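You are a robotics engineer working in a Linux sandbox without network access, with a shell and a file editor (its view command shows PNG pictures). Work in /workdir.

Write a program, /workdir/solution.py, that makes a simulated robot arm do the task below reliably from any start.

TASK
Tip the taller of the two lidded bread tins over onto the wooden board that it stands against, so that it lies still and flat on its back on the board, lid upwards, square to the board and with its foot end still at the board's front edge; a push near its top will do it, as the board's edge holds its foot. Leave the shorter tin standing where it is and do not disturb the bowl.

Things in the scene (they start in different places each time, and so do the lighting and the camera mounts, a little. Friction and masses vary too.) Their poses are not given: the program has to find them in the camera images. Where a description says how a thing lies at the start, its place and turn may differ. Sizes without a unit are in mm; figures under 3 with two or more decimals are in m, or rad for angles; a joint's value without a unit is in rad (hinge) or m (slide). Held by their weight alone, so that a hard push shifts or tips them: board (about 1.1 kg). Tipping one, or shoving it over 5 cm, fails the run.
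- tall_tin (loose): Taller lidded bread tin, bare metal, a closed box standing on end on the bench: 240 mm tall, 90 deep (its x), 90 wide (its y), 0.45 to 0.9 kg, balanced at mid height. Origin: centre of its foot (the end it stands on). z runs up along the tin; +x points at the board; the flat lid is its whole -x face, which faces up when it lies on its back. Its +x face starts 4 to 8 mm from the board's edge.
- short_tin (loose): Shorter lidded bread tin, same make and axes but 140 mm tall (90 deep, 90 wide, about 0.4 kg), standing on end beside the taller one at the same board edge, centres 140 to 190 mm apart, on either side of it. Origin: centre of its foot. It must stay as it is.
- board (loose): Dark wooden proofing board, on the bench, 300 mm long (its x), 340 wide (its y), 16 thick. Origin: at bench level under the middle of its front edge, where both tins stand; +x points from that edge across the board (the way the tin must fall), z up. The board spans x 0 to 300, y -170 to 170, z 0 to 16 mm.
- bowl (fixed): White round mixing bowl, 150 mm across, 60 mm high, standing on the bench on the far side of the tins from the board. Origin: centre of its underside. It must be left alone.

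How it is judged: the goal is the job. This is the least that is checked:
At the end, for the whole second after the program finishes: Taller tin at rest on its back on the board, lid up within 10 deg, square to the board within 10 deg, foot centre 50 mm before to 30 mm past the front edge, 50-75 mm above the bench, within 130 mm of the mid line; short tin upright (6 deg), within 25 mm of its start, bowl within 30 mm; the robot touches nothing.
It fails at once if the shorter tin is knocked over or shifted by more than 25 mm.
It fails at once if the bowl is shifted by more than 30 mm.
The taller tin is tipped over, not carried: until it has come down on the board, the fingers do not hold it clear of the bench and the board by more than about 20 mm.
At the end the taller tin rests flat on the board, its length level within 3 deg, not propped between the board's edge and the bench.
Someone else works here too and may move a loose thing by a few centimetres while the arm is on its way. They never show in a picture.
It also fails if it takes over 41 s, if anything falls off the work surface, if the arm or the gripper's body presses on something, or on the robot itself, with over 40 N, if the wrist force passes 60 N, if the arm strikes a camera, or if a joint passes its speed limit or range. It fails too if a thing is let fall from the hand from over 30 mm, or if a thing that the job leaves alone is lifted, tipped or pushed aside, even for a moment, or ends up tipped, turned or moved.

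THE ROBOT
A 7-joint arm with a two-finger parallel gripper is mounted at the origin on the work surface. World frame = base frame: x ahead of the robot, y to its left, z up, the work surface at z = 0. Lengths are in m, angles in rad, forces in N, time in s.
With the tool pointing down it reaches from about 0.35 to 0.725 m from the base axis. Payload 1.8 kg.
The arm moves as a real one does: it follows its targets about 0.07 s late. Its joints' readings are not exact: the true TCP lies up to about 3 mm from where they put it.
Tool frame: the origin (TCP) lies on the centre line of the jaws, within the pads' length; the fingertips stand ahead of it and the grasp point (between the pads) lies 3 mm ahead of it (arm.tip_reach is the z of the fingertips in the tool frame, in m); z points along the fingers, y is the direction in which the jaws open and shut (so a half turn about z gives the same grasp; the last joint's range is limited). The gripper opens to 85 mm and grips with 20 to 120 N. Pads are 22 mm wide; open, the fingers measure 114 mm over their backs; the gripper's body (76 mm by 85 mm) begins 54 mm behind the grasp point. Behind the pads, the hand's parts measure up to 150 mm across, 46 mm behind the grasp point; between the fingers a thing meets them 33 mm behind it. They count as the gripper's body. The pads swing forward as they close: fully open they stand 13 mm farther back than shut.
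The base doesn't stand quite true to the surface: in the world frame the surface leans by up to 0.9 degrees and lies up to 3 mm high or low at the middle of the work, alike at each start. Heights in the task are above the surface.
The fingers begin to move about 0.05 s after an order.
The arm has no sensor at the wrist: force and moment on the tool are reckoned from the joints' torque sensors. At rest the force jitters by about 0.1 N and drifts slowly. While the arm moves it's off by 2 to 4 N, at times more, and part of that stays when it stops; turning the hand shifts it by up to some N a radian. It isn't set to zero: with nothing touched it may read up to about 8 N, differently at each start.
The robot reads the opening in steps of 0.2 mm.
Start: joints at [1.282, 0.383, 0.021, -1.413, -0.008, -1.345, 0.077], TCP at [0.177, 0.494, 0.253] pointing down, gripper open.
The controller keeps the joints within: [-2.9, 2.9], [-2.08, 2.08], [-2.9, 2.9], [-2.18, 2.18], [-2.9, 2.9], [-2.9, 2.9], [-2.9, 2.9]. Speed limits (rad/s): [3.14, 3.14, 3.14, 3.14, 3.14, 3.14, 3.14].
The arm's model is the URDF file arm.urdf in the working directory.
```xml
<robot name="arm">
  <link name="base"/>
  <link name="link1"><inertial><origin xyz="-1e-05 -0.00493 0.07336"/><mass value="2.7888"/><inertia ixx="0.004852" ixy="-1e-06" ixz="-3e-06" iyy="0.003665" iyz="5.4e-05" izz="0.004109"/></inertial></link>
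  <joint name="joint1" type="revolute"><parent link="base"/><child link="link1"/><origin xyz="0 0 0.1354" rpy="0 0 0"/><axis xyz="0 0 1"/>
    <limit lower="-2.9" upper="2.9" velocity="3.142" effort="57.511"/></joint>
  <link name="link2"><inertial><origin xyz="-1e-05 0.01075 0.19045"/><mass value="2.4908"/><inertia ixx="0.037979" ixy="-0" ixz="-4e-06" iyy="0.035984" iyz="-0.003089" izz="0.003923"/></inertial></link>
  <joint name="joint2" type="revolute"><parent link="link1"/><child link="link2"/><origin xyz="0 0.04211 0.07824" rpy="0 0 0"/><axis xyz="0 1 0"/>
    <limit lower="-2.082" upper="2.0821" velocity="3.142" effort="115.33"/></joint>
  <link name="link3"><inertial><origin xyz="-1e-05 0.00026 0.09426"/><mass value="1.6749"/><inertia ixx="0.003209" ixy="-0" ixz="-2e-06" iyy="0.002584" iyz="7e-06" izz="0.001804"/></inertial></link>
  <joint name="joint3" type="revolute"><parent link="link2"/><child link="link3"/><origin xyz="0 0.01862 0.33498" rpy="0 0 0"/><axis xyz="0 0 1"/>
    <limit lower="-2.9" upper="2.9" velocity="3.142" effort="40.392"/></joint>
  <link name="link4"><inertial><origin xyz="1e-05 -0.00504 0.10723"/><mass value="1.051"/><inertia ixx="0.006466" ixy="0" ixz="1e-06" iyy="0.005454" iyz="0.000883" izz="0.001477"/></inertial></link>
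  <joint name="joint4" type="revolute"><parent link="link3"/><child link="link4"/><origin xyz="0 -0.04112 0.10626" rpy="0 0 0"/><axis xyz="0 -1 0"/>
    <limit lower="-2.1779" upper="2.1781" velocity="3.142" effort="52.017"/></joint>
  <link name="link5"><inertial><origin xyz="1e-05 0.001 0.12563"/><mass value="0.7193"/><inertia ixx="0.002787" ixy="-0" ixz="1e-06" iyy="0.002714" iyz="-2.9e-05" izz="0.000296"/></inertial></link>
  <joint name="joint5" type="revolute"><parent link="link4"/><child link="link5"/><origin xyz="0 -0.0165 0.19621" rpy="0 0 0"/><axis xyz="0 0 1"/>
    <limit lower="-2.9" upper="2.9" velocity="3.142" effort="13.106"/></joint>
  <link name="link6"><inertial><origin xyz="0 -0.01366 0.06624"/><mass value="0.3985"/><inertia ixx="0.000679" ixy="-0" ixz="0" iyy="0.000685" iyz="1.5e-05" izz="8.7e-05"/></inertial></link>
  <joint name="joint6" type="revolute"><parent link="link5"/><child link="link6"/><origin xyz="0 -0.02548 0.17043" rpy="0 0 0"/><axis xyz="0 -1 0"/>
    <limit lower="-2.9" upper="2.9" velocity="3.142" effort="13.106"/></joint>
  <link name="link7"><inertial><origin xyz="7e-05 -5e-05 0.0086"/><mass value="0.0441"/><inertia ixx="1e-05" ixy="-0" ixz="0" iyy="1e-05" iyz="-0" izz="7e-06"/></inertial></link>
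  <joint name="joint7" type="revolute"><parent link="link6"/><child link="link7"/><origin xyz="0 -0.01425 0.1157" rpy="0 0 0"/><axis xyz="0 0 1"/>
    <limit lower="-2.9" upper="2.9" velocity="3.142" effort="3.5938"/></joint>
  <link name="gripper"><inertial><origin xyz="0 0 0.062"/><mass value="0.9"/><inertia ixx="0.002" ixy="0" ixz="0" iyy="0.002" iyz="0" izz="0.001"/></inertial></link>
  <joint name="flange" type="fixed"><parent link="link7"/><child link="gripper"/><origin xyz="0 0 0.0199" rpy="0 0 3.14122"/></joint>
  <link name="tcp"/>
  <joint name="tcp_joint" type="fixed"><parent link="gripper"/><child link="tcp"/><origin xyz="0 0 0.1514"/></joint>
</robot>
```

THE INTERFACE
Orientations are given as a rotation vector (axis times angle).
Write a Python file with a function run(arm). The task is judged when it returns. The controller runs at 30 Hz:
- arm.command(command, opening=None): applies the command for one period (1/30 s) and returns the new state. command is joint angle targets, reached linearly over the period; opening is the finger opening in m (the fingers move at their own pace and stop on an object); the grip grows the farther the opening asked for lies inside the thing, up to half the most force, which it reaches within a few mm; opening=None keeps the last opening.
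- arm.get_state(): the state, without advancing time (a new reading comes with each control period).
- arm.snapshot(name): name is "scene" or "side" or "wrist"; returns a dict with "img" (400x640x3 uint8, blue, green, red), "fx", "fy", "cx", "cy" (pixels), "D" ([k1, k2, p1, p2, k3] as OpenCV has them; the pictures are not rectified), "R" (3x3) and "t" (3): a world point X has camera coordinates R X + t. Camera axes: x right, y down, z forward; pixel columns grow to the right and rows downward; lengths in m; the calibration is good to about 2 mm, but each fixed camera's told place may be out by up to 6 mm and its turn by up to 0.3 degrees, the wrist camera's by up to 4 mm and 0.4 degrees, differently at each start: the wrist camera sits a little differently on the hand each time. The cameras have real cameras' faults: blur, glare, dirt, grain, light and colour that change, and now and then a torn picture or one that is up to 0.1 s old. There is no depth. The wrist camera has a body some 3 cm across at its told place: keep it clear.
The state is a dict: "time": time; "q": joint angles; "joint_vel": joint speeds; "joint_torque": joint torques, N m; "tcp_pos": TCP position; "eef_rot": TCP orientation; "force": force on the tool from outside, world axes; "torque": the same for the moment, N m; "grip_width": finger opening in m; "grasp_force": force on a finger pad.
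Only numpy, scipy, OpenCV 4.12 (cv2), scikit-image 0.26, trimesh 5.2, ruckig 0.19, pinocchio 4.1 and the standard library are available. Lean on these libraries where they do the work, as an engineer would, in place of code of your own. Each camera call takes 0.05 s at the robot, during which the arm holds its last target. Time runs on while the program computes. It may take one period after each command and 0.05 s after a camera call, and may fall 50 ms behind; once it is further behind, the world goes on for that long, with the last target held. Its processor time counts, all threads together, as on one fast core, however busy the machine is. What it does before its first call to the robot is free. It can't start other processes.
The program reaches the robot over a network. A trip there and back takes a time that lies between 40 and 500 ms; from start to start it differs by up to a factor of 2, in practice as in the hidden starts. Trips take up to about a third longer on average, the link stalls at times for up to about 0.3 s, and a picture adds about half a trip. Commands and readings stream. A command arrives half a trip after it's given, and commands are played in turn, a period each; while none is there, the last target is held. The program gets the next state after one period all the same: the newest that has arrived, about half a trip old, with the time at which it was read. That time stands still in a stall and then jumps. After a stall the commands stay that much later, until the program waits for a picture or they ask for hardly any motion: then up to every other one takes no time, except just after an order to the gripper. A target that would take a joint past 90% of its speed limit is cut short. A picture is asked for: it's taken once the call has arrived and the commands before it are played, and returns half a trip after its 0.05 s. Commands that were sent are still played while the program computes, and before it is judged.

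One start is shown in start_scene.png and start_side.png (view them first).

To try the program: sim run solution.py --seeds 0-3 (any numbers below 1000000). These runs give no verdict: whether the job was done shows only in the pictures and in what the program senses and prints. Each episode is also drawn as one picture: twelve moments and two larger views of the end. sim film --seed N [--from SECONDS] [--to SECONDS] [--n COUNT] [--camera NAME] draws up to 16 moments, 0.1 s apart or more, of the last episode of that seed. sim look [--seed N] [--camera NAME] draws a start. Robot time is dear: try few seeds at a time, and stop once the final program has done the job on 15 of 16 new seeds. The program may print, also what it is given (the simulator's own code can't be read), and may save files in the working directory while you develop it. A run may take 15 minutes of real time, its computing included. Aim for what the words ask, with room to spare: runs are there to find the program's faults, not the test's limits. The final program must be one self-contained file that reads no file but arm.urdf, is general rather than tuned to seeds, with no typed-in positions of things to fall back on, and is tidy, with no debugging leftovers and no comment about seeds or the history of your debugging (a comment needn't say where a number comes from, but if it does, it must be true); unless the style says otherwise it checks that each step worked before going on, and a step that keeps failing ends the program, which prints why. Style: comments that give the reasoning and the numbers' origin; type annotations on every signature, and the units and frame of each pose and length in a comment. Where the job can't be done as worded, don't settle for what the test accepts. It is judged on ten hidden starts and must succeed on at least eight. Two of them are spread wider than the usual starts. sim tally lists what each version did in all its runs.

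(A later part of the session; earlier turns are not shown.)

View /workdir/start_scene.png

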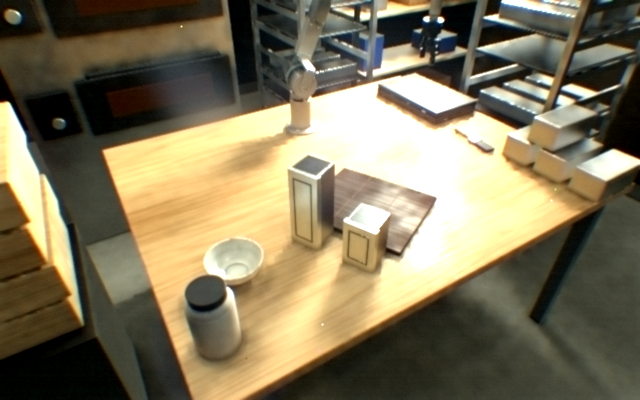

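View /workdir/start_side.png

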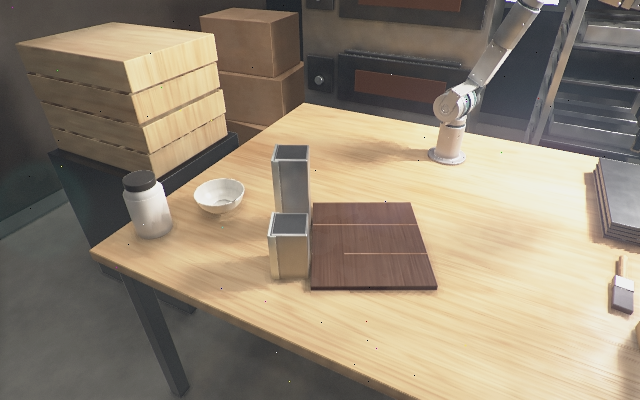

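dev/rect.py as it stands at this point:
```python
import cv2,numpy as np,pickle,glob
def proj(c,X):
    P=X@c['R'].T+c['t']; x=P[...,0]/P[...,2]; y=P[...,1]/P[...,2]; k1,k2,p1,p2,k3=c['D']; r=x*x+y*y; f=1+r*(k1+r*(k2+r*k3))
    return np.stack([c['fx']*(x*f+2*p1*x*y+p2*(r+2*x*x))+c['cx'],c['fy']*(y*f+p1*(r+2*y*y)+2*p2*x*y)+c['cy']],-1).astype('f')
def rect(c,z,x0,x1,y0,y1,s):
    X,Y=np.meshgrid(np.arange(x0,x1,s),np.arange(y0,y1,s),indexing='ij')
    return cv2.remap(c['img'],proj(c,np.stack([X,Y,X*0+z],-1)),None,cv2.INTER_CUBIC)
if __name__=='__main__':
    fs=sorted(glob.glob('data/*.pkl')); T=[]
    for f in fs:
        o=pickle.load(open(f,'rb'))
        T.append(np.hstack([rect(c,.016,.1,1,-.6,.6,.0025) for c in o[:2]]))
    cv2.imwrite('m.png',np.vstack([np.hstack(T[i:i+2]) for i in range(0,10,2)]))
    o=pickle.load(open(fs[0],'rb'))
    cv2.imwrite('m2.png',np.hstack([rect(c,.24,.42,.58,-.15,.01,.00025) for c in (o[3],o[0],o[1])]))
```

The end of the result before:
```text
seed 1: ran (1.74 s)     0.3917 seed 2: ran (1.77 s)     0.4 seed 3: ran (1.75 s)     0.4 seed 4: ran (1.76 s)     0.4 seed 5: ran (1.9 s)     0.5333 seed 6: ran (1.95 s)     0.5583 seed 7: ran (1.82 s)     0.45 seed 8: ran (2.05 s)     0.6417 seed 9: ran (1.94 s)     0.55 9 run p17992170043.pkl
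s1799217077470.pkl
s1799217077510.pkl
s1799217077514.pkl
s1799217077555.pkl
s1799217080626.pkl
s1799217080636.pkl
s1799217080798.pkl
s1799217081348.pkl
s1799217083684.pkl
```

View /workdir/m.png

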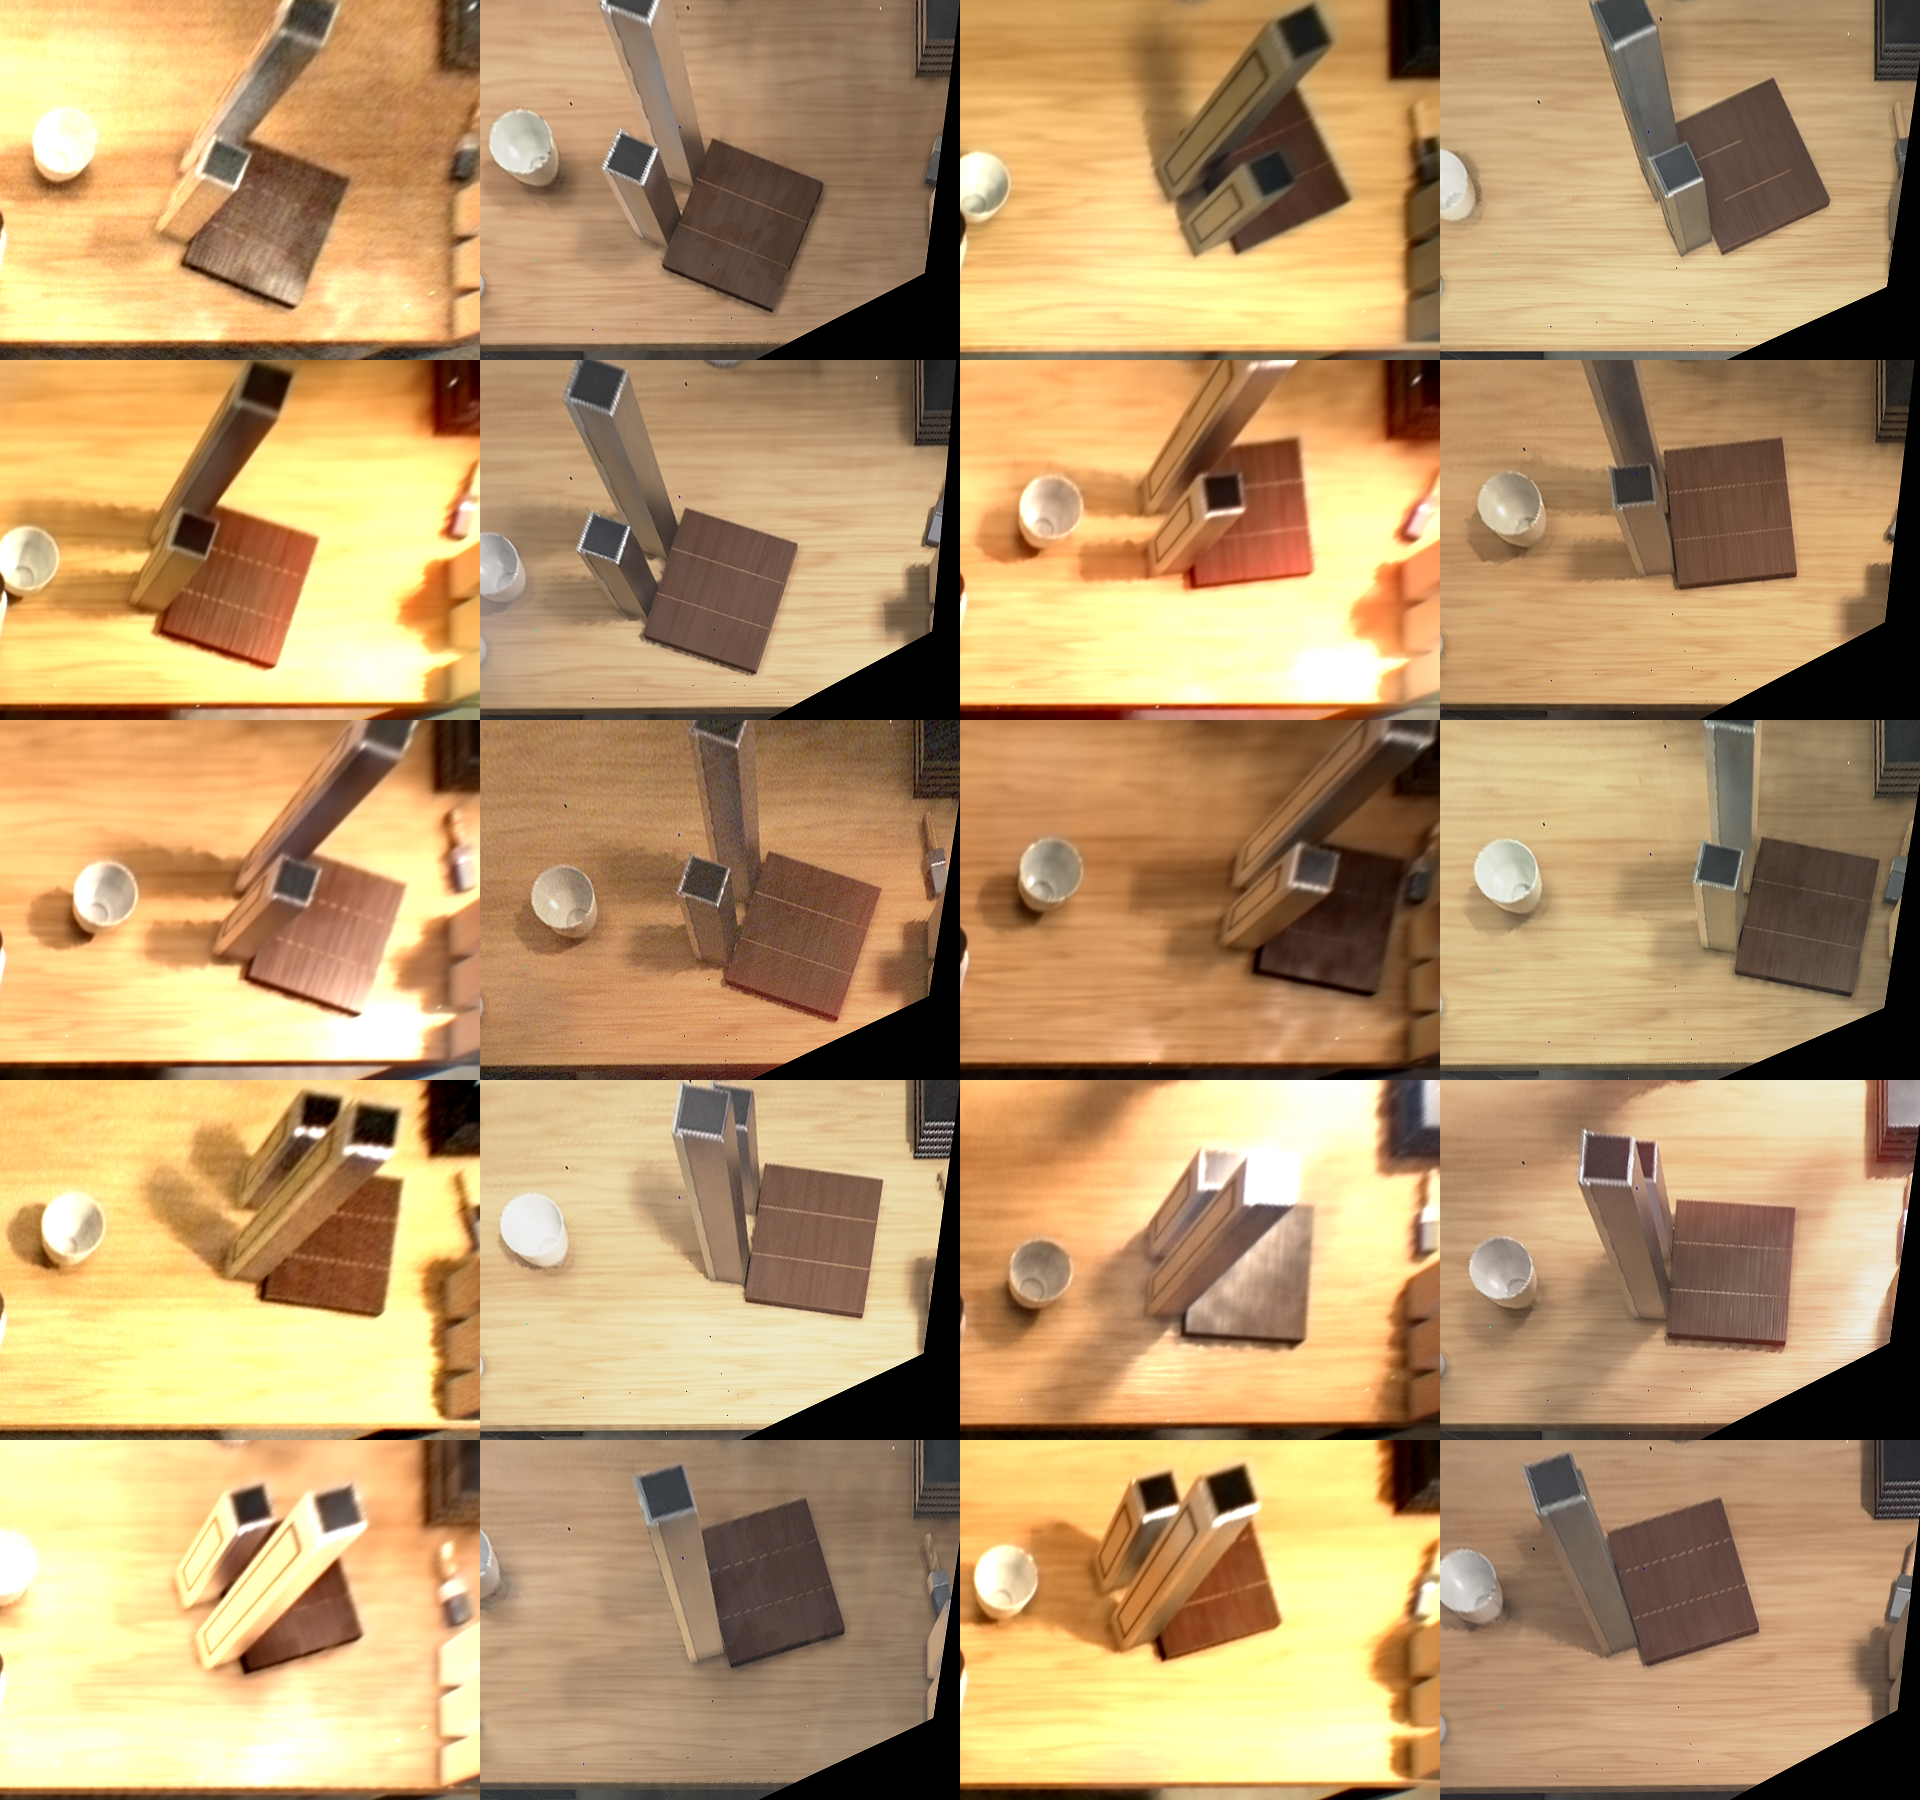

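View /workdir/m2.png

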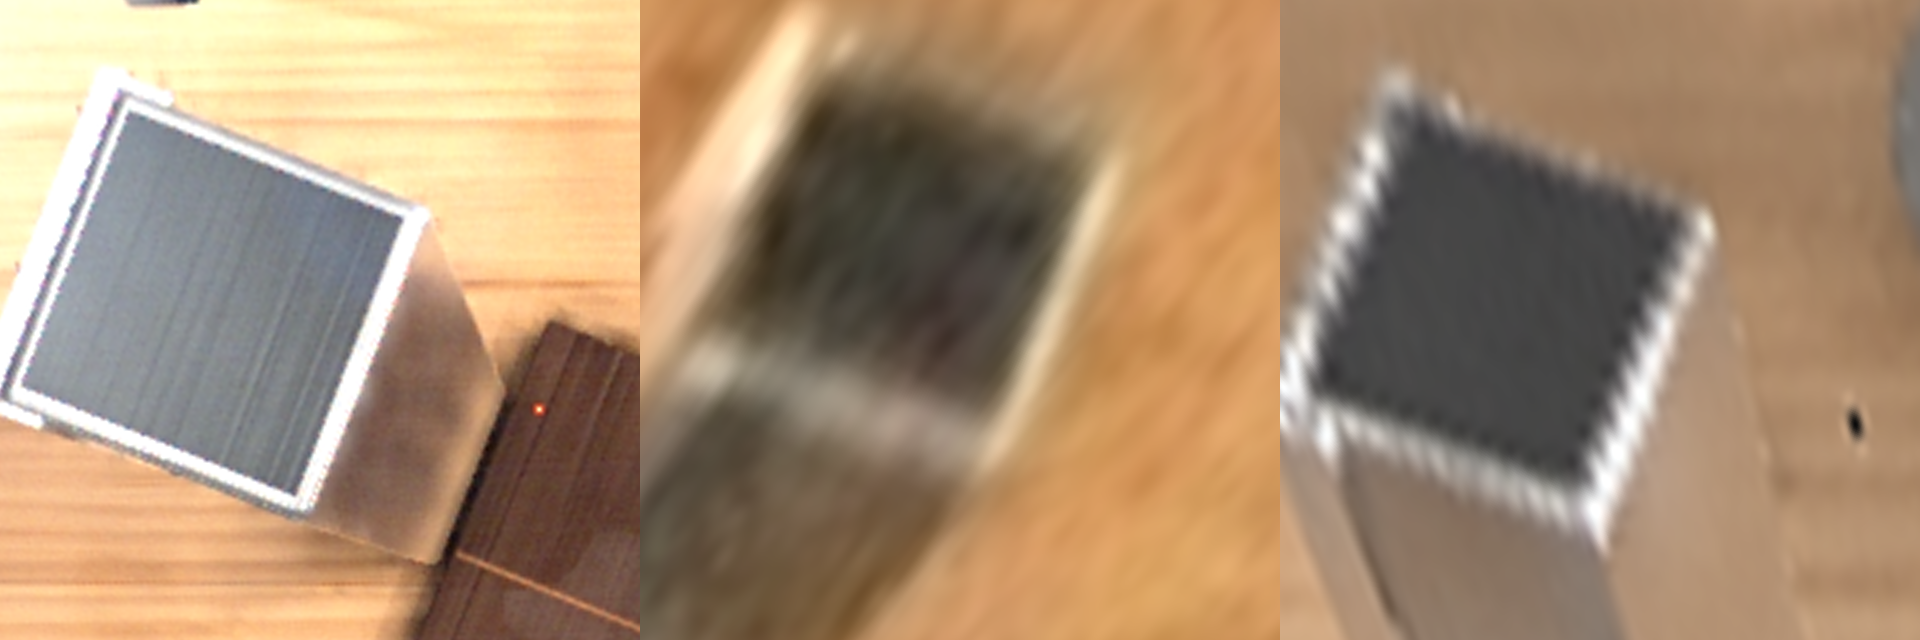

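```bash
cd /workdir; cat > dev/vis.py <<'E'
from __future__ import annotations
from dataclasses import dataclass
from typing import Any, NamedTuple, Sequence
import cv2
import numpy as np
cv2.setNumThreads(1)

class Pose(NamedTuple):
    x: float
    y: float
    yaw: float
    def moved(self, dx=0., dy=0., turn=0.):
        c, s = np.cos(self.yaw), np.sin(self.yaw)
        return Pose(self.x + c*dx - s*dy, self.y + s*dx + c*dy, self.yaw + turn)
    def seen_from(self, f):
        c, s = np.cos(f.yaw), np.sin(f.yaw)
        dx, dy = self.x-f.x, self.y-f.y
        return Pose(c*dx+s*dy, c*dy-s*dx, (self.yaw-f.yaw+np.pi) % (2*np.pi)-np.pi)

class Rectangle(NamedTuple):
    length: float
    width: float
    height: float
    dark: bool

BOARD = Rectangle(.3,.34,.016,True)
TALL = Rectangle(.074,.074,.24,True)
SHORT = Rectangle(.074,.074,.14,True)
LID = Rectangle(.24,.09,.106,False)

class View:
    def __init__(self, shot):
        self.shot = shot
        grey = cv2.medianBlur(cv2.cvtColor(shot["img"], cv2.COLOR_BGR2GRAY), 3)
        self.log = np.log(grey.astype(np.float32) + 20)
    def overhead(self, centre, height, half, cell):
        s = self.shot
        ticks = np.arange(-half, half+1, dtype=np.float32)*cell
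        R = s["R"]; 
        c, n = np.cos(centre.yaw), np.sin(centre.yaw)
        plane = np.column_stack([R@[c*cell,n*cell,0], R@[-n*cell,c*cell,0], R@[*centre.moved(-half*cell,-half*cell)[:2],height]+s["t"]])
        K = np.array([[s["fx"],0,s["cx"]],[0,s["fy"],s["cy"]],[0,0,1]])
        u, v = cv2.initUndistortRectifyMap(K, np.asarray(s["D"]), np.linalg.inv(plane), np.eye(3), (2*half+1,)*2, cv2.CV_32FC1)
        h,w=self.log.shape
        seen = (u>2)&(u<w-3)&(v>2)&(v<h-3)
        return cv2.remap(self.log,u,v,cv2.INTER_LINEAR,borderMode=cv2.BORDER_REPLICATE), seen

def edge_field(view, rect, centre, half, cell):
    img, seen = view.overhead(centre, rect.height, half, cell)
    img = cv2.GaussianBlur(img,(0,0),1.0)
    gx = cv2.Sobel(img,cv2.CV_32F,1,0,scale=1/8); gy = cv2.Sobel(img,cv2.CV_32F,0,1,scale=1/8)
    w = seen/np.sqrt(gx*gx+gy*gy+np.float32(.05**2))
    return cv2.merge([gx*w, gy*w])

def support(field, rect, turn, reach, cell):
    half = field.shape[0]//2
    a, b = round(rect.length/2/cell), round(rect.width/2/cell)
    c, s = np.cos(turn), np.sin(turn)
    nx, ny = reach+a, reach+b
    M = np.array([[c,-s,half-c*nx+s*ny],[s,c,half-s*nx-c*ny]])
    f = cv2.warpAffine(field, M, (2*nx+1,2*ny+1), flags=cv2.INTER_LINEAR|cv2.WARP_INVERSE_MAP)
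    gx, gy = cv2.split(cv2.transform(f, np.array([[c,s],[-s,c]])))
    n = 2*reach+1
    ends = cv2.blur(gx,(1,2*b-1))[b:b+n]; sides = cv2.blur(gy,(2*a-1,1))[:,a:a+n]
    e = np.stack([-ends[:,:n], ends[:,2*a:], -sides[:n], sides[2*b:]])
    return (np.maximum(e,0) if rect.dark else np.abs(e)).mean(0)

def fit(views, rect, guess, reach, turns, cell, slack=0):
    r = round(reach/cell)
    half = int(np.hypot(r+rect.length/2/cell, r+rect.width/2/cell))+3
    fields = [edge_field(v,rect,guess,half,cell) for v in views]
    best = (-1, guess)
    for t in turns:
        maps=[support(f,rect,t,r,cell) for f in fields]
        if slack: maps=[(m+cv2.dilate(m,np.ones((2*slack+1,)*2,np.uint8)))/2 for m in maps]
        _, sc, _, (i,j) = cv2.minMaxLoc(sum(maps)/len(maps))
        if sc>best[0]: best=(sc, guess.moved(turn=t).moved((i-r)*cell,(j-r)*cell))
    return best
E
cat > dev/t1.py <<'E'
import sys; sys.path.insert(0,'dev')
from vis import *; from rect import proj
import pickle,glob,time
def draw(im,c,r,p,col):
    P=np.array([[*p.moved(a*r.length/2,b*r.width/2)[:2],r.height] for a,b in((1,1),(1,-1),(-1,-1),(-1,1))])
    cv2.polylines(im,[(proj(c,P)*16).astype(np.int32)],True,col,1,cv2.LINE_AA,4)
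f=lambda r:'%.2f(%.0f %.0f %.1f)'%(r[0],r[1].x*1e3,r[1].y*1e3,np.degrees(r[1].yaw))
T=[];D=np.radians
for fn in sorted(glob.glob('data/[ps]*.pkl')):
    o=pickle.load(open(fn,'rb'))[:2]; V=[View(c) for c in o]; t=time.process_time()
    b=fit(V,BOARD,Pose(.55,0,0),.45,D(np.arange(0,180,3)),.005,1); t1=time.process_time()
    c=[fit(V,TALL,b[1].moved(turn=k).moved(-.2),.16,D(np.arange(-15,16,5)),.003,2) for k in(0,np.pi)]
    s=fit(V,SHORT,b[1].moved(-.2),.16,D(np.arange(-15,16,5)),.003,2)
    print(f(b),f(c[0]),f(c[1]),f(s),'%.2f %.2f'%(t1-t,time.process_time()-t1))
    tl=max(c)
    for v,cam in zip(V,o):
        t=time.process_time()
        bb=fit([v],BOARD,b[1],.03,D(np.arange(-4,4.1,.5)),.002);tt=fit([v],TALL,tl[1],.03,D(np.arange(-10,10.1,1)),.002)
        print('    ',f(bb),f(tt),f((0,tt[1].seen_from(bb[1].moved(-.15)))),'%.2f'%(time.process_time()-t))
        im=cam['img'].copy(); draw(im,cam,BOARD,bb[1],(0,255,0)); draw(im,cam,TALL,tt[1],(0,0,255)); draw(im,cam,SHORT,s[1],(255,0,0)); T.append(im[70:370,200:560])
cv2.imwrite('m.png',np.vstack([np.hstack(T[i:i+4]) for i in range(0,20,4)]))
E
python3 dev/t1.py
```

View /workdir/m.png

```text
0.59(668 56 69.0) 0.77(489 -92 69.0) 0.38(704 365 264.0) 0.83(643 -151 69.0) 0.08 0.01
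     0.47(664 67 68.0) 0.85(479 -84 69.0) 0.00(-59 115 1.0) 0.01
     0.56(665 55 68.0) 0.92(496 -97 69.0) 0.00(-55 100 1.0) 0.01
0.66(519 167 114.0) 0.93(527 -42 114.0) 0.32(239 440 289.0) 0.80(670 22 114.0) 0.09 0.01
     0.49(513 162 114.0) 0.91(528 -44 117.0) 0.00(-44 70 3.0) 0.01
     0.64(516 170 115.0) 0.89(525 -43 114.0) 0.00(-47 81 -1.0) 0.01
0.68(673 -9 72.0) 0.82(522 -163 72.0) 0.34(829 139 252.0) 0.84(673 -213 72.0) 0.08 0.01
     0.65(664 -5 72.0) 0.93(511 -164 72.0) 0.00(-48 96 0.0) 0.01
     0.70(676 1 72.0) 0.92(529 -161 72.0) 0.00(-50 90 0.0) 0.01
0.78(487 119 96.0) 0.89(424 -83 96.0) 0.31(295 212 261.0) 0.90(579 -69 96.0) 0.08 0.01
     0.64(484 113 96.0) 0.89(425 -89 96.0) 0.00(-44 80 0.0) 0.01
     0.71(485 121 96.0) 0.89(424 -79 96.0) 0.00(-42 82 0.0) 0.01
0.58(640 197 72.0) 0.71(485 49 72.0) 0.41(704 363 267.0) 0.80(647 -6 72.0) 0.08 0.01
     0.47(636 209 70.0) 0.80(475 57 72.0) 0.00(-48 100 2.0) 0.01
     0.47(641 205 71.5) 0.88(492 45 72.0) 0.00(-49 90 0.5) 0.01
0.64(597 317 78.0) 0.75(461 141 78.0) 0.38(759 343 258.0) 0.76(614 109 78.0) 0.08 0.01
     0.44(597 319 76.5) 0.62(456 147 78.0) 0.00(-51 97 1.5) 0.01
     0.64(594 314 78.0) 0.91(465 139 78.0) 0.00(-48 90 0.0) 0.01
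0.65(505 225 81.0) 0.90(545 22 81.0) 0.34(595 404 276.0) 0.71(368 50 81.0) 0.08 0.01
     0.52(503 227 81.0) 0.92(544 24 81.0) 0.00(-44 -72 0.0) 0.01
     0.67(503 229 81.0) 0.81(547 20 81.0) 0.00(-50 -76 0.0) 0.01
0.66(587 123 87.0) 0.48(636 -77 87.0) 0.41(750 204 267.0) 0.44(484 -120 87.0) 0.08 0.01
     0.53(580 122 87.0) 0.12(664 -47 94.0) 0.00(-14 -92 7.0) 0.01
     0.68(583 126 86.0) 0.94(636 -77 86.0) 0.00(-48 -67 0.0) 0.01
0.58(470 124 105.0) 0.78(591 -48 105.0) 0.36(273 430 285.0) 0.69(440 -98 105.0) 0.11 0.01
     0.51(477 113 105.5) 0.85(603 -49 105.0) 0.00(-40 -78 -0.5) 0.01
     0.58(462 123 106.5) 0.93(585 -48 105.0) 0.00(-49 -69 -1.5) 0.01
0.67(455 1 108.0) 0.85(566 -164 108.0) 0.33(533 148 288.0) 0.70(408 -212 108.0) 0.08 0.01
     0.52(445 8 105.0) 0.94(556 -161 108.0) 0.00(-42 -64 3.0) 0.01
     0.71(456 5 107.0) 0.88(574 -164 108.0) 0.00(-46 -63 1.0) 0.01
```

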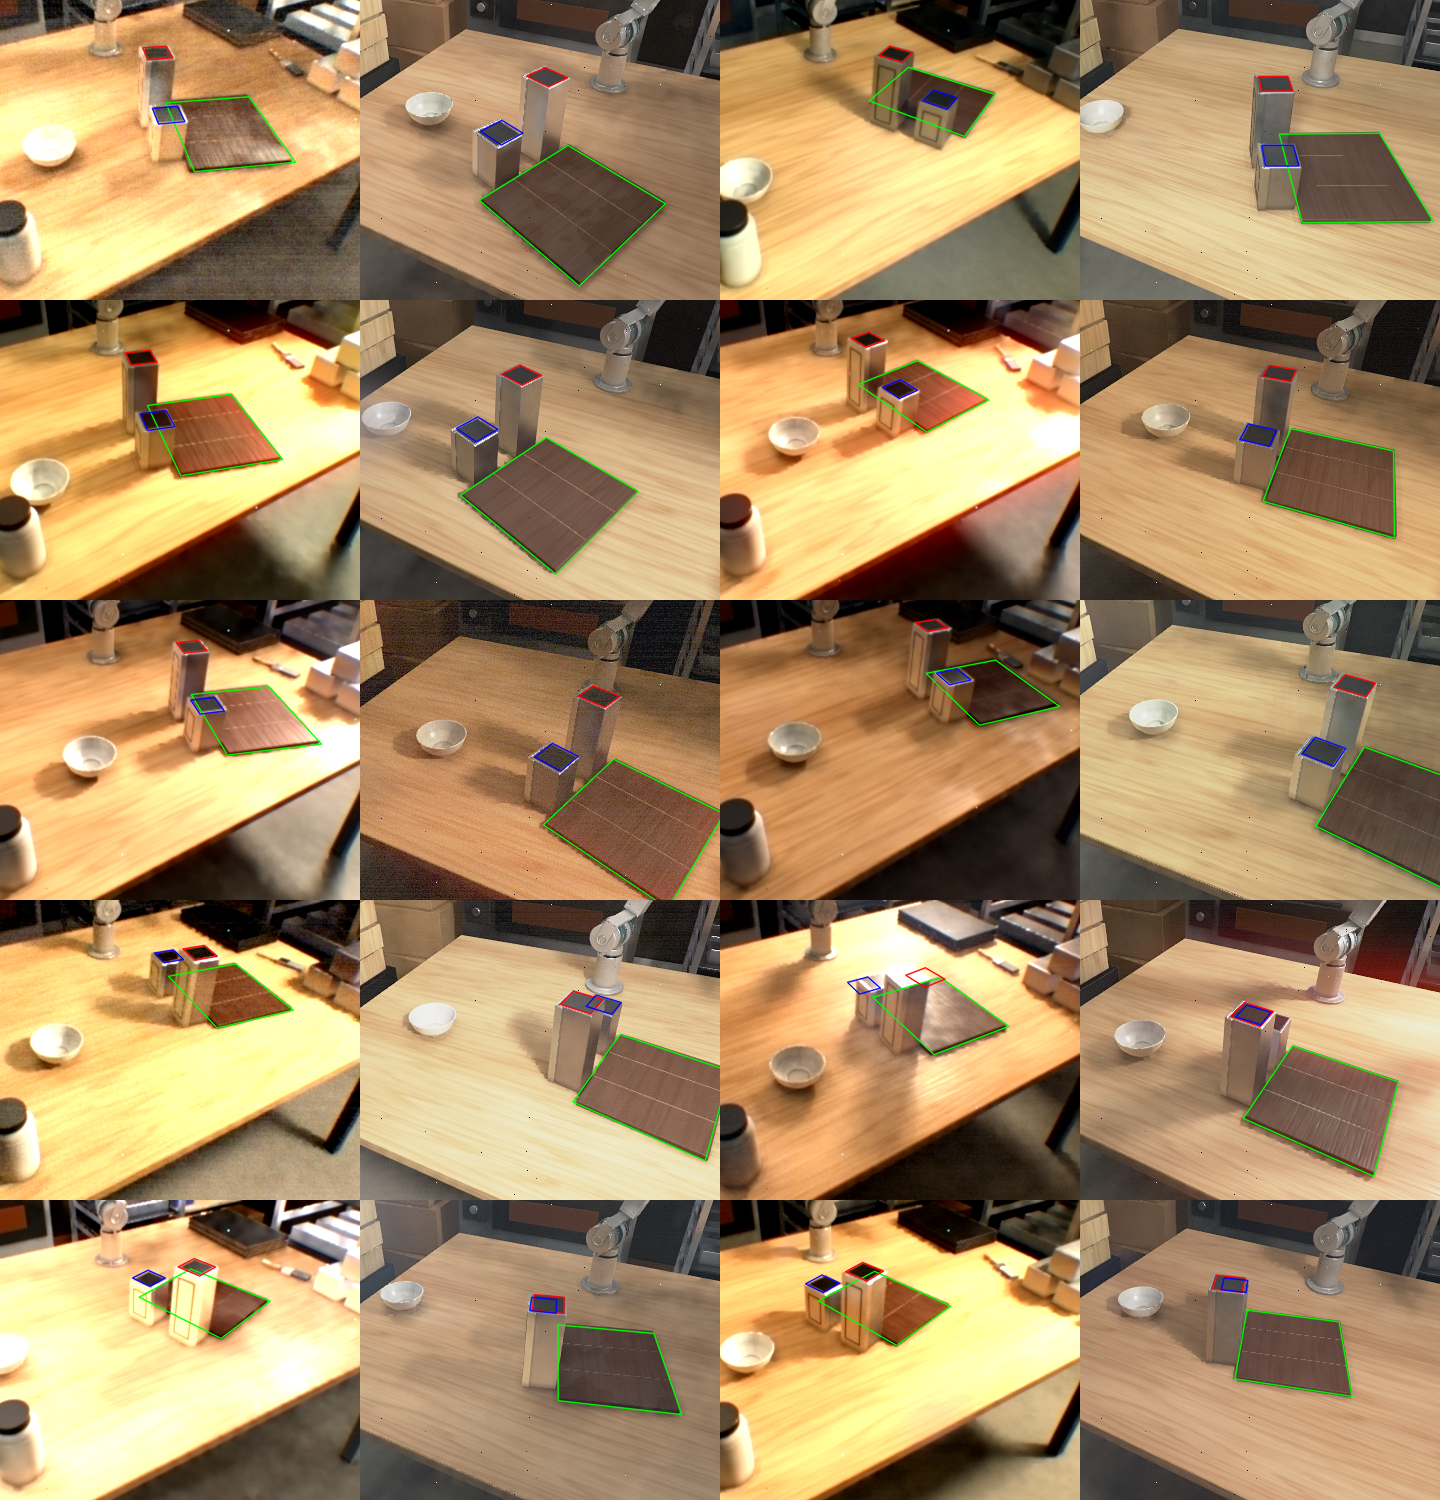

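```bash
cd /workdir; cat > solution.py <<'E'
"""Tip the taller bread tin onto its back on the proofing board.

The fixed cameras find the board and the tin, the wrist camera measures them
from above, and two spread fingertips push the lid over along the arc it
turns through. Everything is looked at again just before it is touched, as
someone may have moved it, and again afterwards to check the step.

Lengths are in m, angles in rad, times in s and forces in N. Poses are in the
world frame unless a comment names another. The tin's and the board's frames
are those of the task: +x is the way the tin has to fall.
"""
from __future__ import annotations

from typing import Any, NamedTuple, Sequence

import cv2
import numpy as np
import pinocchio as pin
from scipy.spatial.transform import Rotation

cv2.setNumThreads(1)  # all threads' time is charged, so more gain nothing

TIN_HEIGHT, TIN_SIDE, SHORT_HEIGHT = 0.240, 0.090, 0.140
BOARD_LENGTH, BOARD_WIDTH, BOARD_THICKNESS = 0.300, 0.340, 0.016
PANEL_SIDE, PANEL_AHEAD = 0.074, 0.002

PERIOD = 1 / 30
CLEAR_HEIGHT = 0.31
PUSH_HEIGHT = 0.21
STAND_OFF = 0.04
OPENING = 0.04
PUSH_TILT = np.radians(25)
TIP_ANGLE = np.radians(34)


class Failure(Exception):
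    """A step could not be done; the message says why."""


class Pose(NamedTuple):
    x: float
    y: float
    yaw: float

    def moved(self, dx: float = 0.0, dy: float = 0.0, turn: float = 0.0) -> Pose:
        c, s = np.cos(self.yaw), np.sin(self.yaw)
        return Pose(self.x + c * dx - s * dy, self.y + s * dx + c * dy, self.yaw + turn)

    def seen_from(self, frame: Pose) -> Pose:
        c, s = np.cos(frame.yaw), np.sin(frame.yaw)
        dx, dy = self.x - frame.x, self.y - frame.y
        return Pose(c * dx + s * dy, c * dy - s * dx, (self.yaw - frame.yaw + np.pi) % (2 * np.pi) - np.pi)

    def near(self, other: Pose, distance: float, angle: float) -> bool:
        off = self.seen_from(other)
        return np.hypot(off.x, off.y) < distance and abs(off.yaw) < angle

    def __str__(self) -> str:
        return f"({self.x * 1e3:.0f} mm, {self.y * 1e3:.0f} mm, {np.degrees(self.yaw):.1f} deg)"


class Rectangle(NamedTuple):
    length: float
    width: float
    height: float
    ahead: float
    dark: bool


BOARD = Rectangle(BOARD_LENGTH, BOARD_WIDTH, BOARD_THICKNESS, BOARD_LENGTH / 2, True)
TALL_TOP = Rectangle(PANEL_SIDE, PANEL_SIDE, TIN_HEIGHT, PANEL_AHEAD, True)
SHORT_TOP = Rectangle(PANEL_SIDE, PANEL_SIDE, SHORT_HEIGHT, PANEL_AHEAD, True)
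LID = Rectangle(TIN_HEIGHT, TIN_SIDE, BOARD_THICKNESS + TIN_SIDE, TIN_HEIGHT / 2, False)


class Match(NamedTuple):
    score: float
    pose: Pose


class View:
    def __init__(self, shot: dict[str, Any]) -> None:
        self.shot = shot
        grey = cv2.medianBlur(cv2.cvtColor(shot["img"], cv2.COLOR_BGR2GRAY), 3)
        self.log_grey = np.log(grey.astype(np.float32) + 20)

    def edges(self, centre: Pose, height: float, half: int, cell: float) -> np.ndarray:
        shot, rot = self.shot, self.shot["R"]
        c, s = cell * np.cos(centre.yaw), cell * np.sin(centre.yaw)
        corner = centre.moved(-half * cell, -half * cell)
        to_camera = np.column_stack([rot @ [c, s, 0], rot @ [-s, c, 0], rot @ [corner.x, corner.y, height] + shot["t"]])
        lens = np.array([[shot["fx"], 0, shot["cx"]], [0, shot["fy"], shot["cy"]], [0, 0, 1]])
        u, v = cv2.initUndistortRectifyMap(lens, np.asarray(shot["D"]), np.linalg.inv(to_camera), np.eye(3),
                                           (2 * half + 1, 2 * half + 1), cv2.CV_32FC1)
        rows, columns = self.log_grey.shape
        in_picture = (u > 2) & (u < columns - 3) & (v > 2) & (v < rows - 3)
        plane = cv2.remap(self.log_grey, u, v, cv2.INTER_LINEAR, borderMode=cv2.BORDER_REPLICATE)
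        plane = cv2.GaussianBlur(plane, (0, 0), 1.0)
        gx = cv2.Sobel(plane, cv2.CV_32F, 1, 0, scale=1 / 8)
        gy = cv2.Sobel(plane, cv2.CV_32F, 0, 1, scale=1 / 8)
        weight = in_picture / np.sqrt(gx * gx + gy * gy + np.float32(0.05 ** 2))
        return cv2.merge([gx * weight, gy * weight])


def outline_scores(edges: np.ndarray, shape: Rectangle, turn: float, reach: int, cell: float) -> np.ndarray:
    half, count = edges.shape[0] // 2, 2 * reach + 1
    a, b = round(shape.length / 2 / cell), round(shape.width / 2 / cell)
    c, s = np.cos(turn), np.sin(turn)
    nx, ny = reach + a, reach + b
    warp = np.array([[c, -s, half - c * nx + s * ny], [s, c, half - s * nx - c * ny]])
    turned = cv2.warpAffine(edges, warp, (2 * nx + 1, 2 * ny + 1), flags=cv2.INTER_LINEAR | cv2.WARP_INVERSE_MAP)
    gx, gy = cv2.split(cv2.transform(turned, np.array([[c, s], [-s, c]])))
    ends = cv2.blur(gx, (1, 2 * b - 1))[b:b + count]
    sides = cv2.blur(gy, (2 * a - 1, 1))[:, a:a + count]
    outward = np.stack([-ends[:, :count], ends[:, 2 * a:], -sides[:count], sides[2 * b:]])
    return (np.maximum(outward, 0) if shape.dark else np.abs(outward)).mean(axis=0)


def search(views: Sequence[View], shape: Rectangle, guess: Pose, reach: float, swing: float, cell: float) -> Match:
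    centre, cells = guess.moved(shape.ahead), round(reach / cell)
    half = int(np.hypot(cells + shape.length / 2 / cell, cells + shape.width / 2 / cell)) + 3
    fields = [view.edges(centre, shape.height, half, cell) for view in views]
    slack = np.ones((2 * round(0.006 / cell) + 1,) * 2, np.uint8)
    steps = int(np.ceil(swing * max(shape.length, shape.width) / (1.5 * cell)))
    best = Match(-1.0, guess)
    for turn in np.linspace(-swing, swing, 2 * steps + 1):
        maps = [outline_scores(field, shape, turn, cells, cell) for field in fields]
        if len(maps) > 1:
            maps = [(scores + cv2.dilate(scores, slack)) / 2 for scores in maps]
        _, score, _, (i, j) = cv2.minMaxLoc(np.sqrt(np.mean(np.square(maps), axis=0)))
        if score > best.score:
            best = Match(score, centre.moved(turn=turn).moved((i - cells) * cell - shape.ahead, (j - cells) * cell))
    return best


def measure(view: View, shape: Rectangle, guess: Pose, reach: float = 0.07, swing: float = 0.45) -> Match:
    rough = search([view], shape, guess, reach, swing, 0.003)
    fine = search([view], shape, rough.pose, 0.006, 0.06, 0.001)
    return Match(rough.score, fine.pose)


class Layout(NamedTuple):
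    board: Pose
    tin: Pose


class Grip(NamedTuple):
    point: np.ndarray
    rotation: Rotation


def fingertips(frame: Pose, ahead: float, height: float, tilt: float, lean: float) -> Grip:
    spot = frame.moved(ahead)
    return Grip(np.array([spot.x, spot.y, height]), Rotation.from_euler("ZXYX", [0]*4) if False else
                Rotation.from_euler("ZXY", [frame.yaw, lean + np.pi, tilt]))


class Robot:
    def __init__(self, arm: Any) -> None:
        self.arm = arm
        self.model = pin.buildModelFromUrdf("arm.urdf")
        self.data = self.model.createData()
        self.tcp = self.model.getFrameId("tcp")
        self.tip = np.array([0.011, 0.0, arm.tip_reach - 0.003])
        self.q = np.array(arm.get_state()["q"])
        self.limits = np.array([2.9, 2.08, 2.9, 2.18, 2.9, 2.9, 2.9]) - 0.06

    def hand(self, q: np.ndarray) -> Grip:
        pin.framesForwardKinematics(self.model, self.data, q)
        tcp = self.data.oMf[self.tcp]
        return Grip(tcp.act(self.tip), Rotation.from_matrix(tcp.rotation))

    def solve(self, point: np.ndarray, rotation: np.ndarray, q: np.ndarray) -> np.ndarray:
        target = point - rotation @ self.tip
        for step in range(30):
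            jacobian = pin.computeFrameJacobian(self.model, self.data, q, self.tcp, pin.LOCAL_WORLD_ALIGNED)
            tcp = pin.updateFramePlacement(self.model, self.data, self.tcp)
            error = np.r_[target - tcp.translation, pin.log3(rotation @ tcp.rotation.T)]
            if step and np.linalg.norm(error) < 1e-4:
                return q
            inverse = jacobian.T @ np.linalg.inv(jacobian @ jacobian.T + 1e-4 * np.eye(6))
            drift = np.zeros(7)
            if step == 0:
                drift[2] = -0.1 * q[2]
            q = np.clip(q + drift + inverse @ (error - jacobian @ drift), -self.limits, self.limits)
            q[3] = min(q[3], -0.35)
        raise Failure("the tin is out of the arm's reach")

    def plan(self, goals: Sequence[Grip]) -> np.ndarray:
        path, here = [self.q], self.hand(self.q)
        for goal in goals:
            turn = (here.rotation.inv() * goal.rotation).as_rotvec()
            count = int(max(np.linalg.norm(goal.point - here.point) / 0.01, np.linalg.norm(turn) / 0.04)) + 1
            shares = np.arange(1, count + 1) / count
            rotations = (here.rotation * Rotation.from_rotvec(np.outer(shares, turn))).as_matrix()
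            for share, rotation in zip(shares, rotations):
                path.append(self.solve(here.point + share * (goal.point - here.point), rotation, path[-1]))
            here = goal
        return np.array(path)

    def move(self, goals: Sequence[Grip], speed: float = 0.4) -> None:
        path = self.plan(goals)
        points = np.array([self.hand(q).point for q in path])
        spans = np.maximum(np.linalg.norm(np.diff(points, axis=0), axis=1) / speed,
                           np.abs(np.diff(path, axis=0)).max(axis=1) / 1.4)
        clock = np.r_[0, np.cumsum(spans + 1e-6)]
        ticks = np.arange(0, clock[-1] + PERIOD, PERIOD)
        timed = np.column_stack([np.interp(ticks, clock, joint) for joint in path.T])
        window = np.hanning(13)[1:-1]
        timed = np.pad(timed, ((len(window) - 1,) * 2, (0, 0)), mode="edge")
        timed = np.column_stack([np.convolve(joint, window / window.sum(), "valid") for joint in timed.T])
        rest = np.array(self.arm.get_state()["force"])
        for q in timed:
            state = self.arm.command(q, OPENING)
            self.q = q
            if np.linalg.norm(state["force"] - rest) > 25:
                raise Failure("the hand ran into something")

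    def wait(self, seconds: float) -> None:
        for _ in range(round(seconds / PERIOD)):
            self.arm.command(self.q, OPENING)

    def look(self, camera: str) -> View:
        if camera == "wrist":
            self.wait(0.2)
        return View(self.arm.snapshot(camera))


def survey(robot: Robot) -> Layout:
    for _ in range(3):
        views = [robot.look("scene"), robot.look("side")]
        board = search(views, BOARD, Pose(0.55 - BOARD.ahead, 0, 0), 0.45, np.pi / 2, 0.006)
        options = [board.pose, board.pose.moved(BOARD_LENGTH, turn=np.pi)]
        tins = [search(views, TALL_TOP, edge.moved(-TIN_SIDE / 2), 0.16, 0.35, 0.003) for edge in options]
        k = int(np.argmax([tin.score for tin in tins]))
        print("survey", board.score, options[k], [t.score for t in tins], tins[k].pose, tins[k].pose.seen_from(options[k]))
        if board.score > 0.4 and tins[k].score > 0.5:
            return Layout(options[k], tins[k].pose)
    raise Failure("not found")


def report(robot, names, shapes):
    out = {}
    for n in names:
        v = robot.look(n)
        for label, shape, guess in shapes:
            out[n, label] = m = measure(v, shape, guess)
            print(f"  {robot.arm.get_state()['time']:.1f} {n} {label} {m.score:.2f} {m.pose}", m.pose.seen_from(out[n, 'board'].pose) if label != 'board' else '')
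    return out


def run(arm: Any) -> None:
    robot = Robot(arm)
    layout = survey(robot)
    board, tin = layout
    here = robot.hand(robot.q)
    robot.move([Grip(np.r_[here.point[:2], CLEAR_HEIGHT], here.rotation), fingertips(tin, -0.05, CLEAR_HEIGHT, PUSH_TILT, 0)])
    o = report(robot, ["side", "wrist"], [("board", BOARD, board), ("tin", TALL_TOP, tin)])
    tin = max(o["wrist", "tin"], o["side", "tin"]._replace(score=0.5)).pose
    back = -TIN_SIDE / 2 - STAND_OFF
    robot.move([fingertips(tin, back, CLEAR_HEIGHT, PUSH_TILT, 0), fingertips(tin, back, PUSH_HEIGHT, PUSH_TILT, 0)], 0.25)
    o = report(robot, ["side", "wrist"], [("board", BOARD, board), ("tin", TALL_TOP, tin)])
    print(robot.q.round(2))
    arc = [fingertips(tin, TIN_SIDE / 2 - TIN_SIDE * np.cos(a) + PUSH_HEIGHT * np.sin(a),
                      PUSH_HEIGHT * np.cos(a) + TIN_SIDE * np.sin(a), PUSH_TILT, 0) for a in np.linspace(0, TIP_ANGLE, 12)]
    robot.move(arc, 0.07)
    robot.move([fingertips(tin, 0.11, CLEAR_HEIGHT + 0.03, PUSH_TILT, 0)], 0.25)
    o = report(robot, ["side", "scene", "wrist"], [("board", BOARD, board), ("tin", TALL_TOP, tin), ("lid", LID, tin.moved(0.045))])
E
cat > dev/rec.py <<'E'

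_run = run
def run(arm):
    import pickle, time
    shots = []
    class Rec:
        tip_reach = arm.tip_reach
        def command(self, *a, **k): return arm.command(*a, **k)
        def get_state(self): return arm.get_state()
        def snapshot(self, n):
            c = arm.snapshot(n); shots.append(dict(c, name=n, time=arm.get_state()['time'])); return c
    try:
        _run(Rec())
    finally:
        fn = f'data/r{int(time.time()*1000)}.pkl'; pickle.dump(shots, open(fn, 'wb')); print(fn)
E
cat > dev/go.sh <<'E'
cd /workdir; cat solution.py dev/rec.py > dev/recorded.py; sim run dev/recorded.py --seeds $1
E
python3 -c "
from solution import *
print(fingertips(Pose(0,0,0),0,0,.4,0).rotation.as_matrix().round(2))"
sh dev/go.sh 0-1
```

```text
[[ 0.92  0.    0.39]
 [ 0.   -1.   -0.  ]
 [ 0.39  0.   -0.92]]
seed 0: ran (12.7 s, 0.68 s of it while the program computed)
  peaks (forces smoothed over 0.04 s; joint_speed as a share of its limit): {'wrist_N': 3.43, 'joint_speed': 0.45}
  printed:
    survey 0.5900095701217651 (615 mm, -83 mm, 69.0 deg) [0.7717562913894653, 0.5078057646751404] (491 mm, -96 mm, 69.0 deg) (-57 mm, 111 mm, 0.0 deg)
      3.6 side board 0.71 (609 mm, -84 mm, 68.0 deg) 
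      3.6 side tin 0.94 (494 mm, -98 mm, 69.0 deg) (-56 mm, 101 mm, 1.0 deg)
      4.2 wrist board 0.49 (585 mm, -151 mm, 70.1 deg) 
      4.2 wrist tin 0.93 (497 mm, -100 mm, 69.0 deg) (18 mm, 100 mm, -1.1 deg)
      5.5 side board 0.70 (609 mm, -84 mm, 68.0 deg) 
      5.5 side tin 0.94 (494 mm, -98 mm, 69.0 deg) (-56 mm, 101 mm, 1.0 deg)
      6.2 wrist board 0.28 (625 mm, -152 mm, 65.4 deg) 
      6.2 wrist tin 0.45 (495 mm, -104 mm, 69.0 deg) (-11 mm, 139 mm, 3.6 deg)
    [-0.53  0.42 -0.07 -1.48  0.46 -1.37 -1.92]
      10.4 side board 0.64 (611 mm, -84 mm, 68.0 deg) 
      10.4 side tin 0.19 (452 mm, -15 mm, 82.1 deg) (5 mm, 174 mm, 14.1 deg)
      10.4 side lid 0.55 (519 mm, -80 mm, 67.6 deg) (-31 mm, 87 mm, -0.4 deg)
      10.7 scene board 0.66 (610 mm, -75 mm, 68.5 deg) 
      10.7 scene tin 0.22 (401 mm, -139 mm, 65.6 deg) (-135 mm, 171 mm, -2.9 deg)
      10.7 scene lid 0.70 (490 mm, -60 mm, 66.9 deg) (-29 mm, 117 mm, -1.7 deg)
      11.3 wrist board 0.74 (599 mm, -89 mm, 67.5 deg) 
      11.3 wrist tin 0.44 (444 mm, -44 mm, 77.7 deg) (-18 mm, 160 mm, 10.3 deg)
      11.3 wrist lid 0.91 (499 mm, -80 mm, 66.9 deg) (-30 mm, 95 mm, -0.6 deg)
    data/r1799217331896.pkl
seed 1: ran (11.78 s, 0.68 s of it while the program computed)
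  peaks (forces smoothed over 0.04 s; joint_speed as a share of its limit): {'wrist_N': 3.42, 'joint_speed': 0.45}
  printed:
    survey 0.6748766303062439 (576 mm, 31 mm, 114.0 deg) [0.3873991072177887, 0.9252991080284119] (528 mm, -46 mm, 114.0 deg) (-51 mm, 75 mm, 0.0 deg)
      3.4 side board 0.72 (580 mm, 34 mm, 114.5 deg) 
      3.4 side tin 0.92 (527 mm, -43 mm, 115.1 deg) (-48 mm, 81 mm, 0.7 deg)
      3.9 wrist board 0.52 (595 mm, -32 mm, 114.9 deg) 
      3.9 wrist tin 0.78 (524 mm, -48 mm, 114.0 deg) (16 mm, 70 mm, -0.9 deg)
      5.1 side board 0.73 (580 mm, 34 mm, 114.5 deg) 
      5.1 side tin 0.92 (527 mm, -44 mm, 116.3 deg) (-49 mm, 81 mm, 1.8 deg)
      5.6 wrist board 0.37 (561 mm, 18 mm, 114.5 deg) 
      5.6 wrist tin 0.55 (527 mm, -52 mm, 114.0 deg) (-49 mm, 60 mm, -0.5 deg)
    [-0.33  0.75 -0.01 -0.93  0.32 -1.76 -2.32]
      9.7 side board 0.57 (596 mm, 41 mm, 115.0 deg) 
      9.7 side tin 0.23 (466 mm, 3 mm, 91.4 deg) (20 mm, 134 mm, -23.6 deg)
      9.7 side lid 0.62 (522 mm, -30 mm, 115.4 deg) (-33 mm, 97 mm, 0.3 deg)
      9.9 scene board 0.62 (577 mm, 28 mm, 115.5 deg) 
      9.9 scene tin 0.45 (630 mm, -39 mm, 136.3 deg) (-84 mm, -19 mm, 20.8 deg)
      9.9 scene lid 0.61 (535 mm, -21 mm, 118.6 deg) (-26 mm, 59 mm, 3.1 deg)
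      10.4 wrist board 0.74 (568 mm, 25 mm, 114.8 deg) 
      10.4 wrist tin 0.54 (564 mm, 22 mm, 114.0 deg) (-2 mm, 5 mm, -0.8 deg)
      10.4 wrist lid 0.84 (515 mm, -35 mm, 114.0 deg) (-33 mm, 74 mm, -0.8 deg)
    data/r1799217331567.pkl
seed 0 drawn, picture: /workdir/pics/film_12_0.png
seed 1 drawn, picture: /workdir/pics/film_12_1.png
2 run
```

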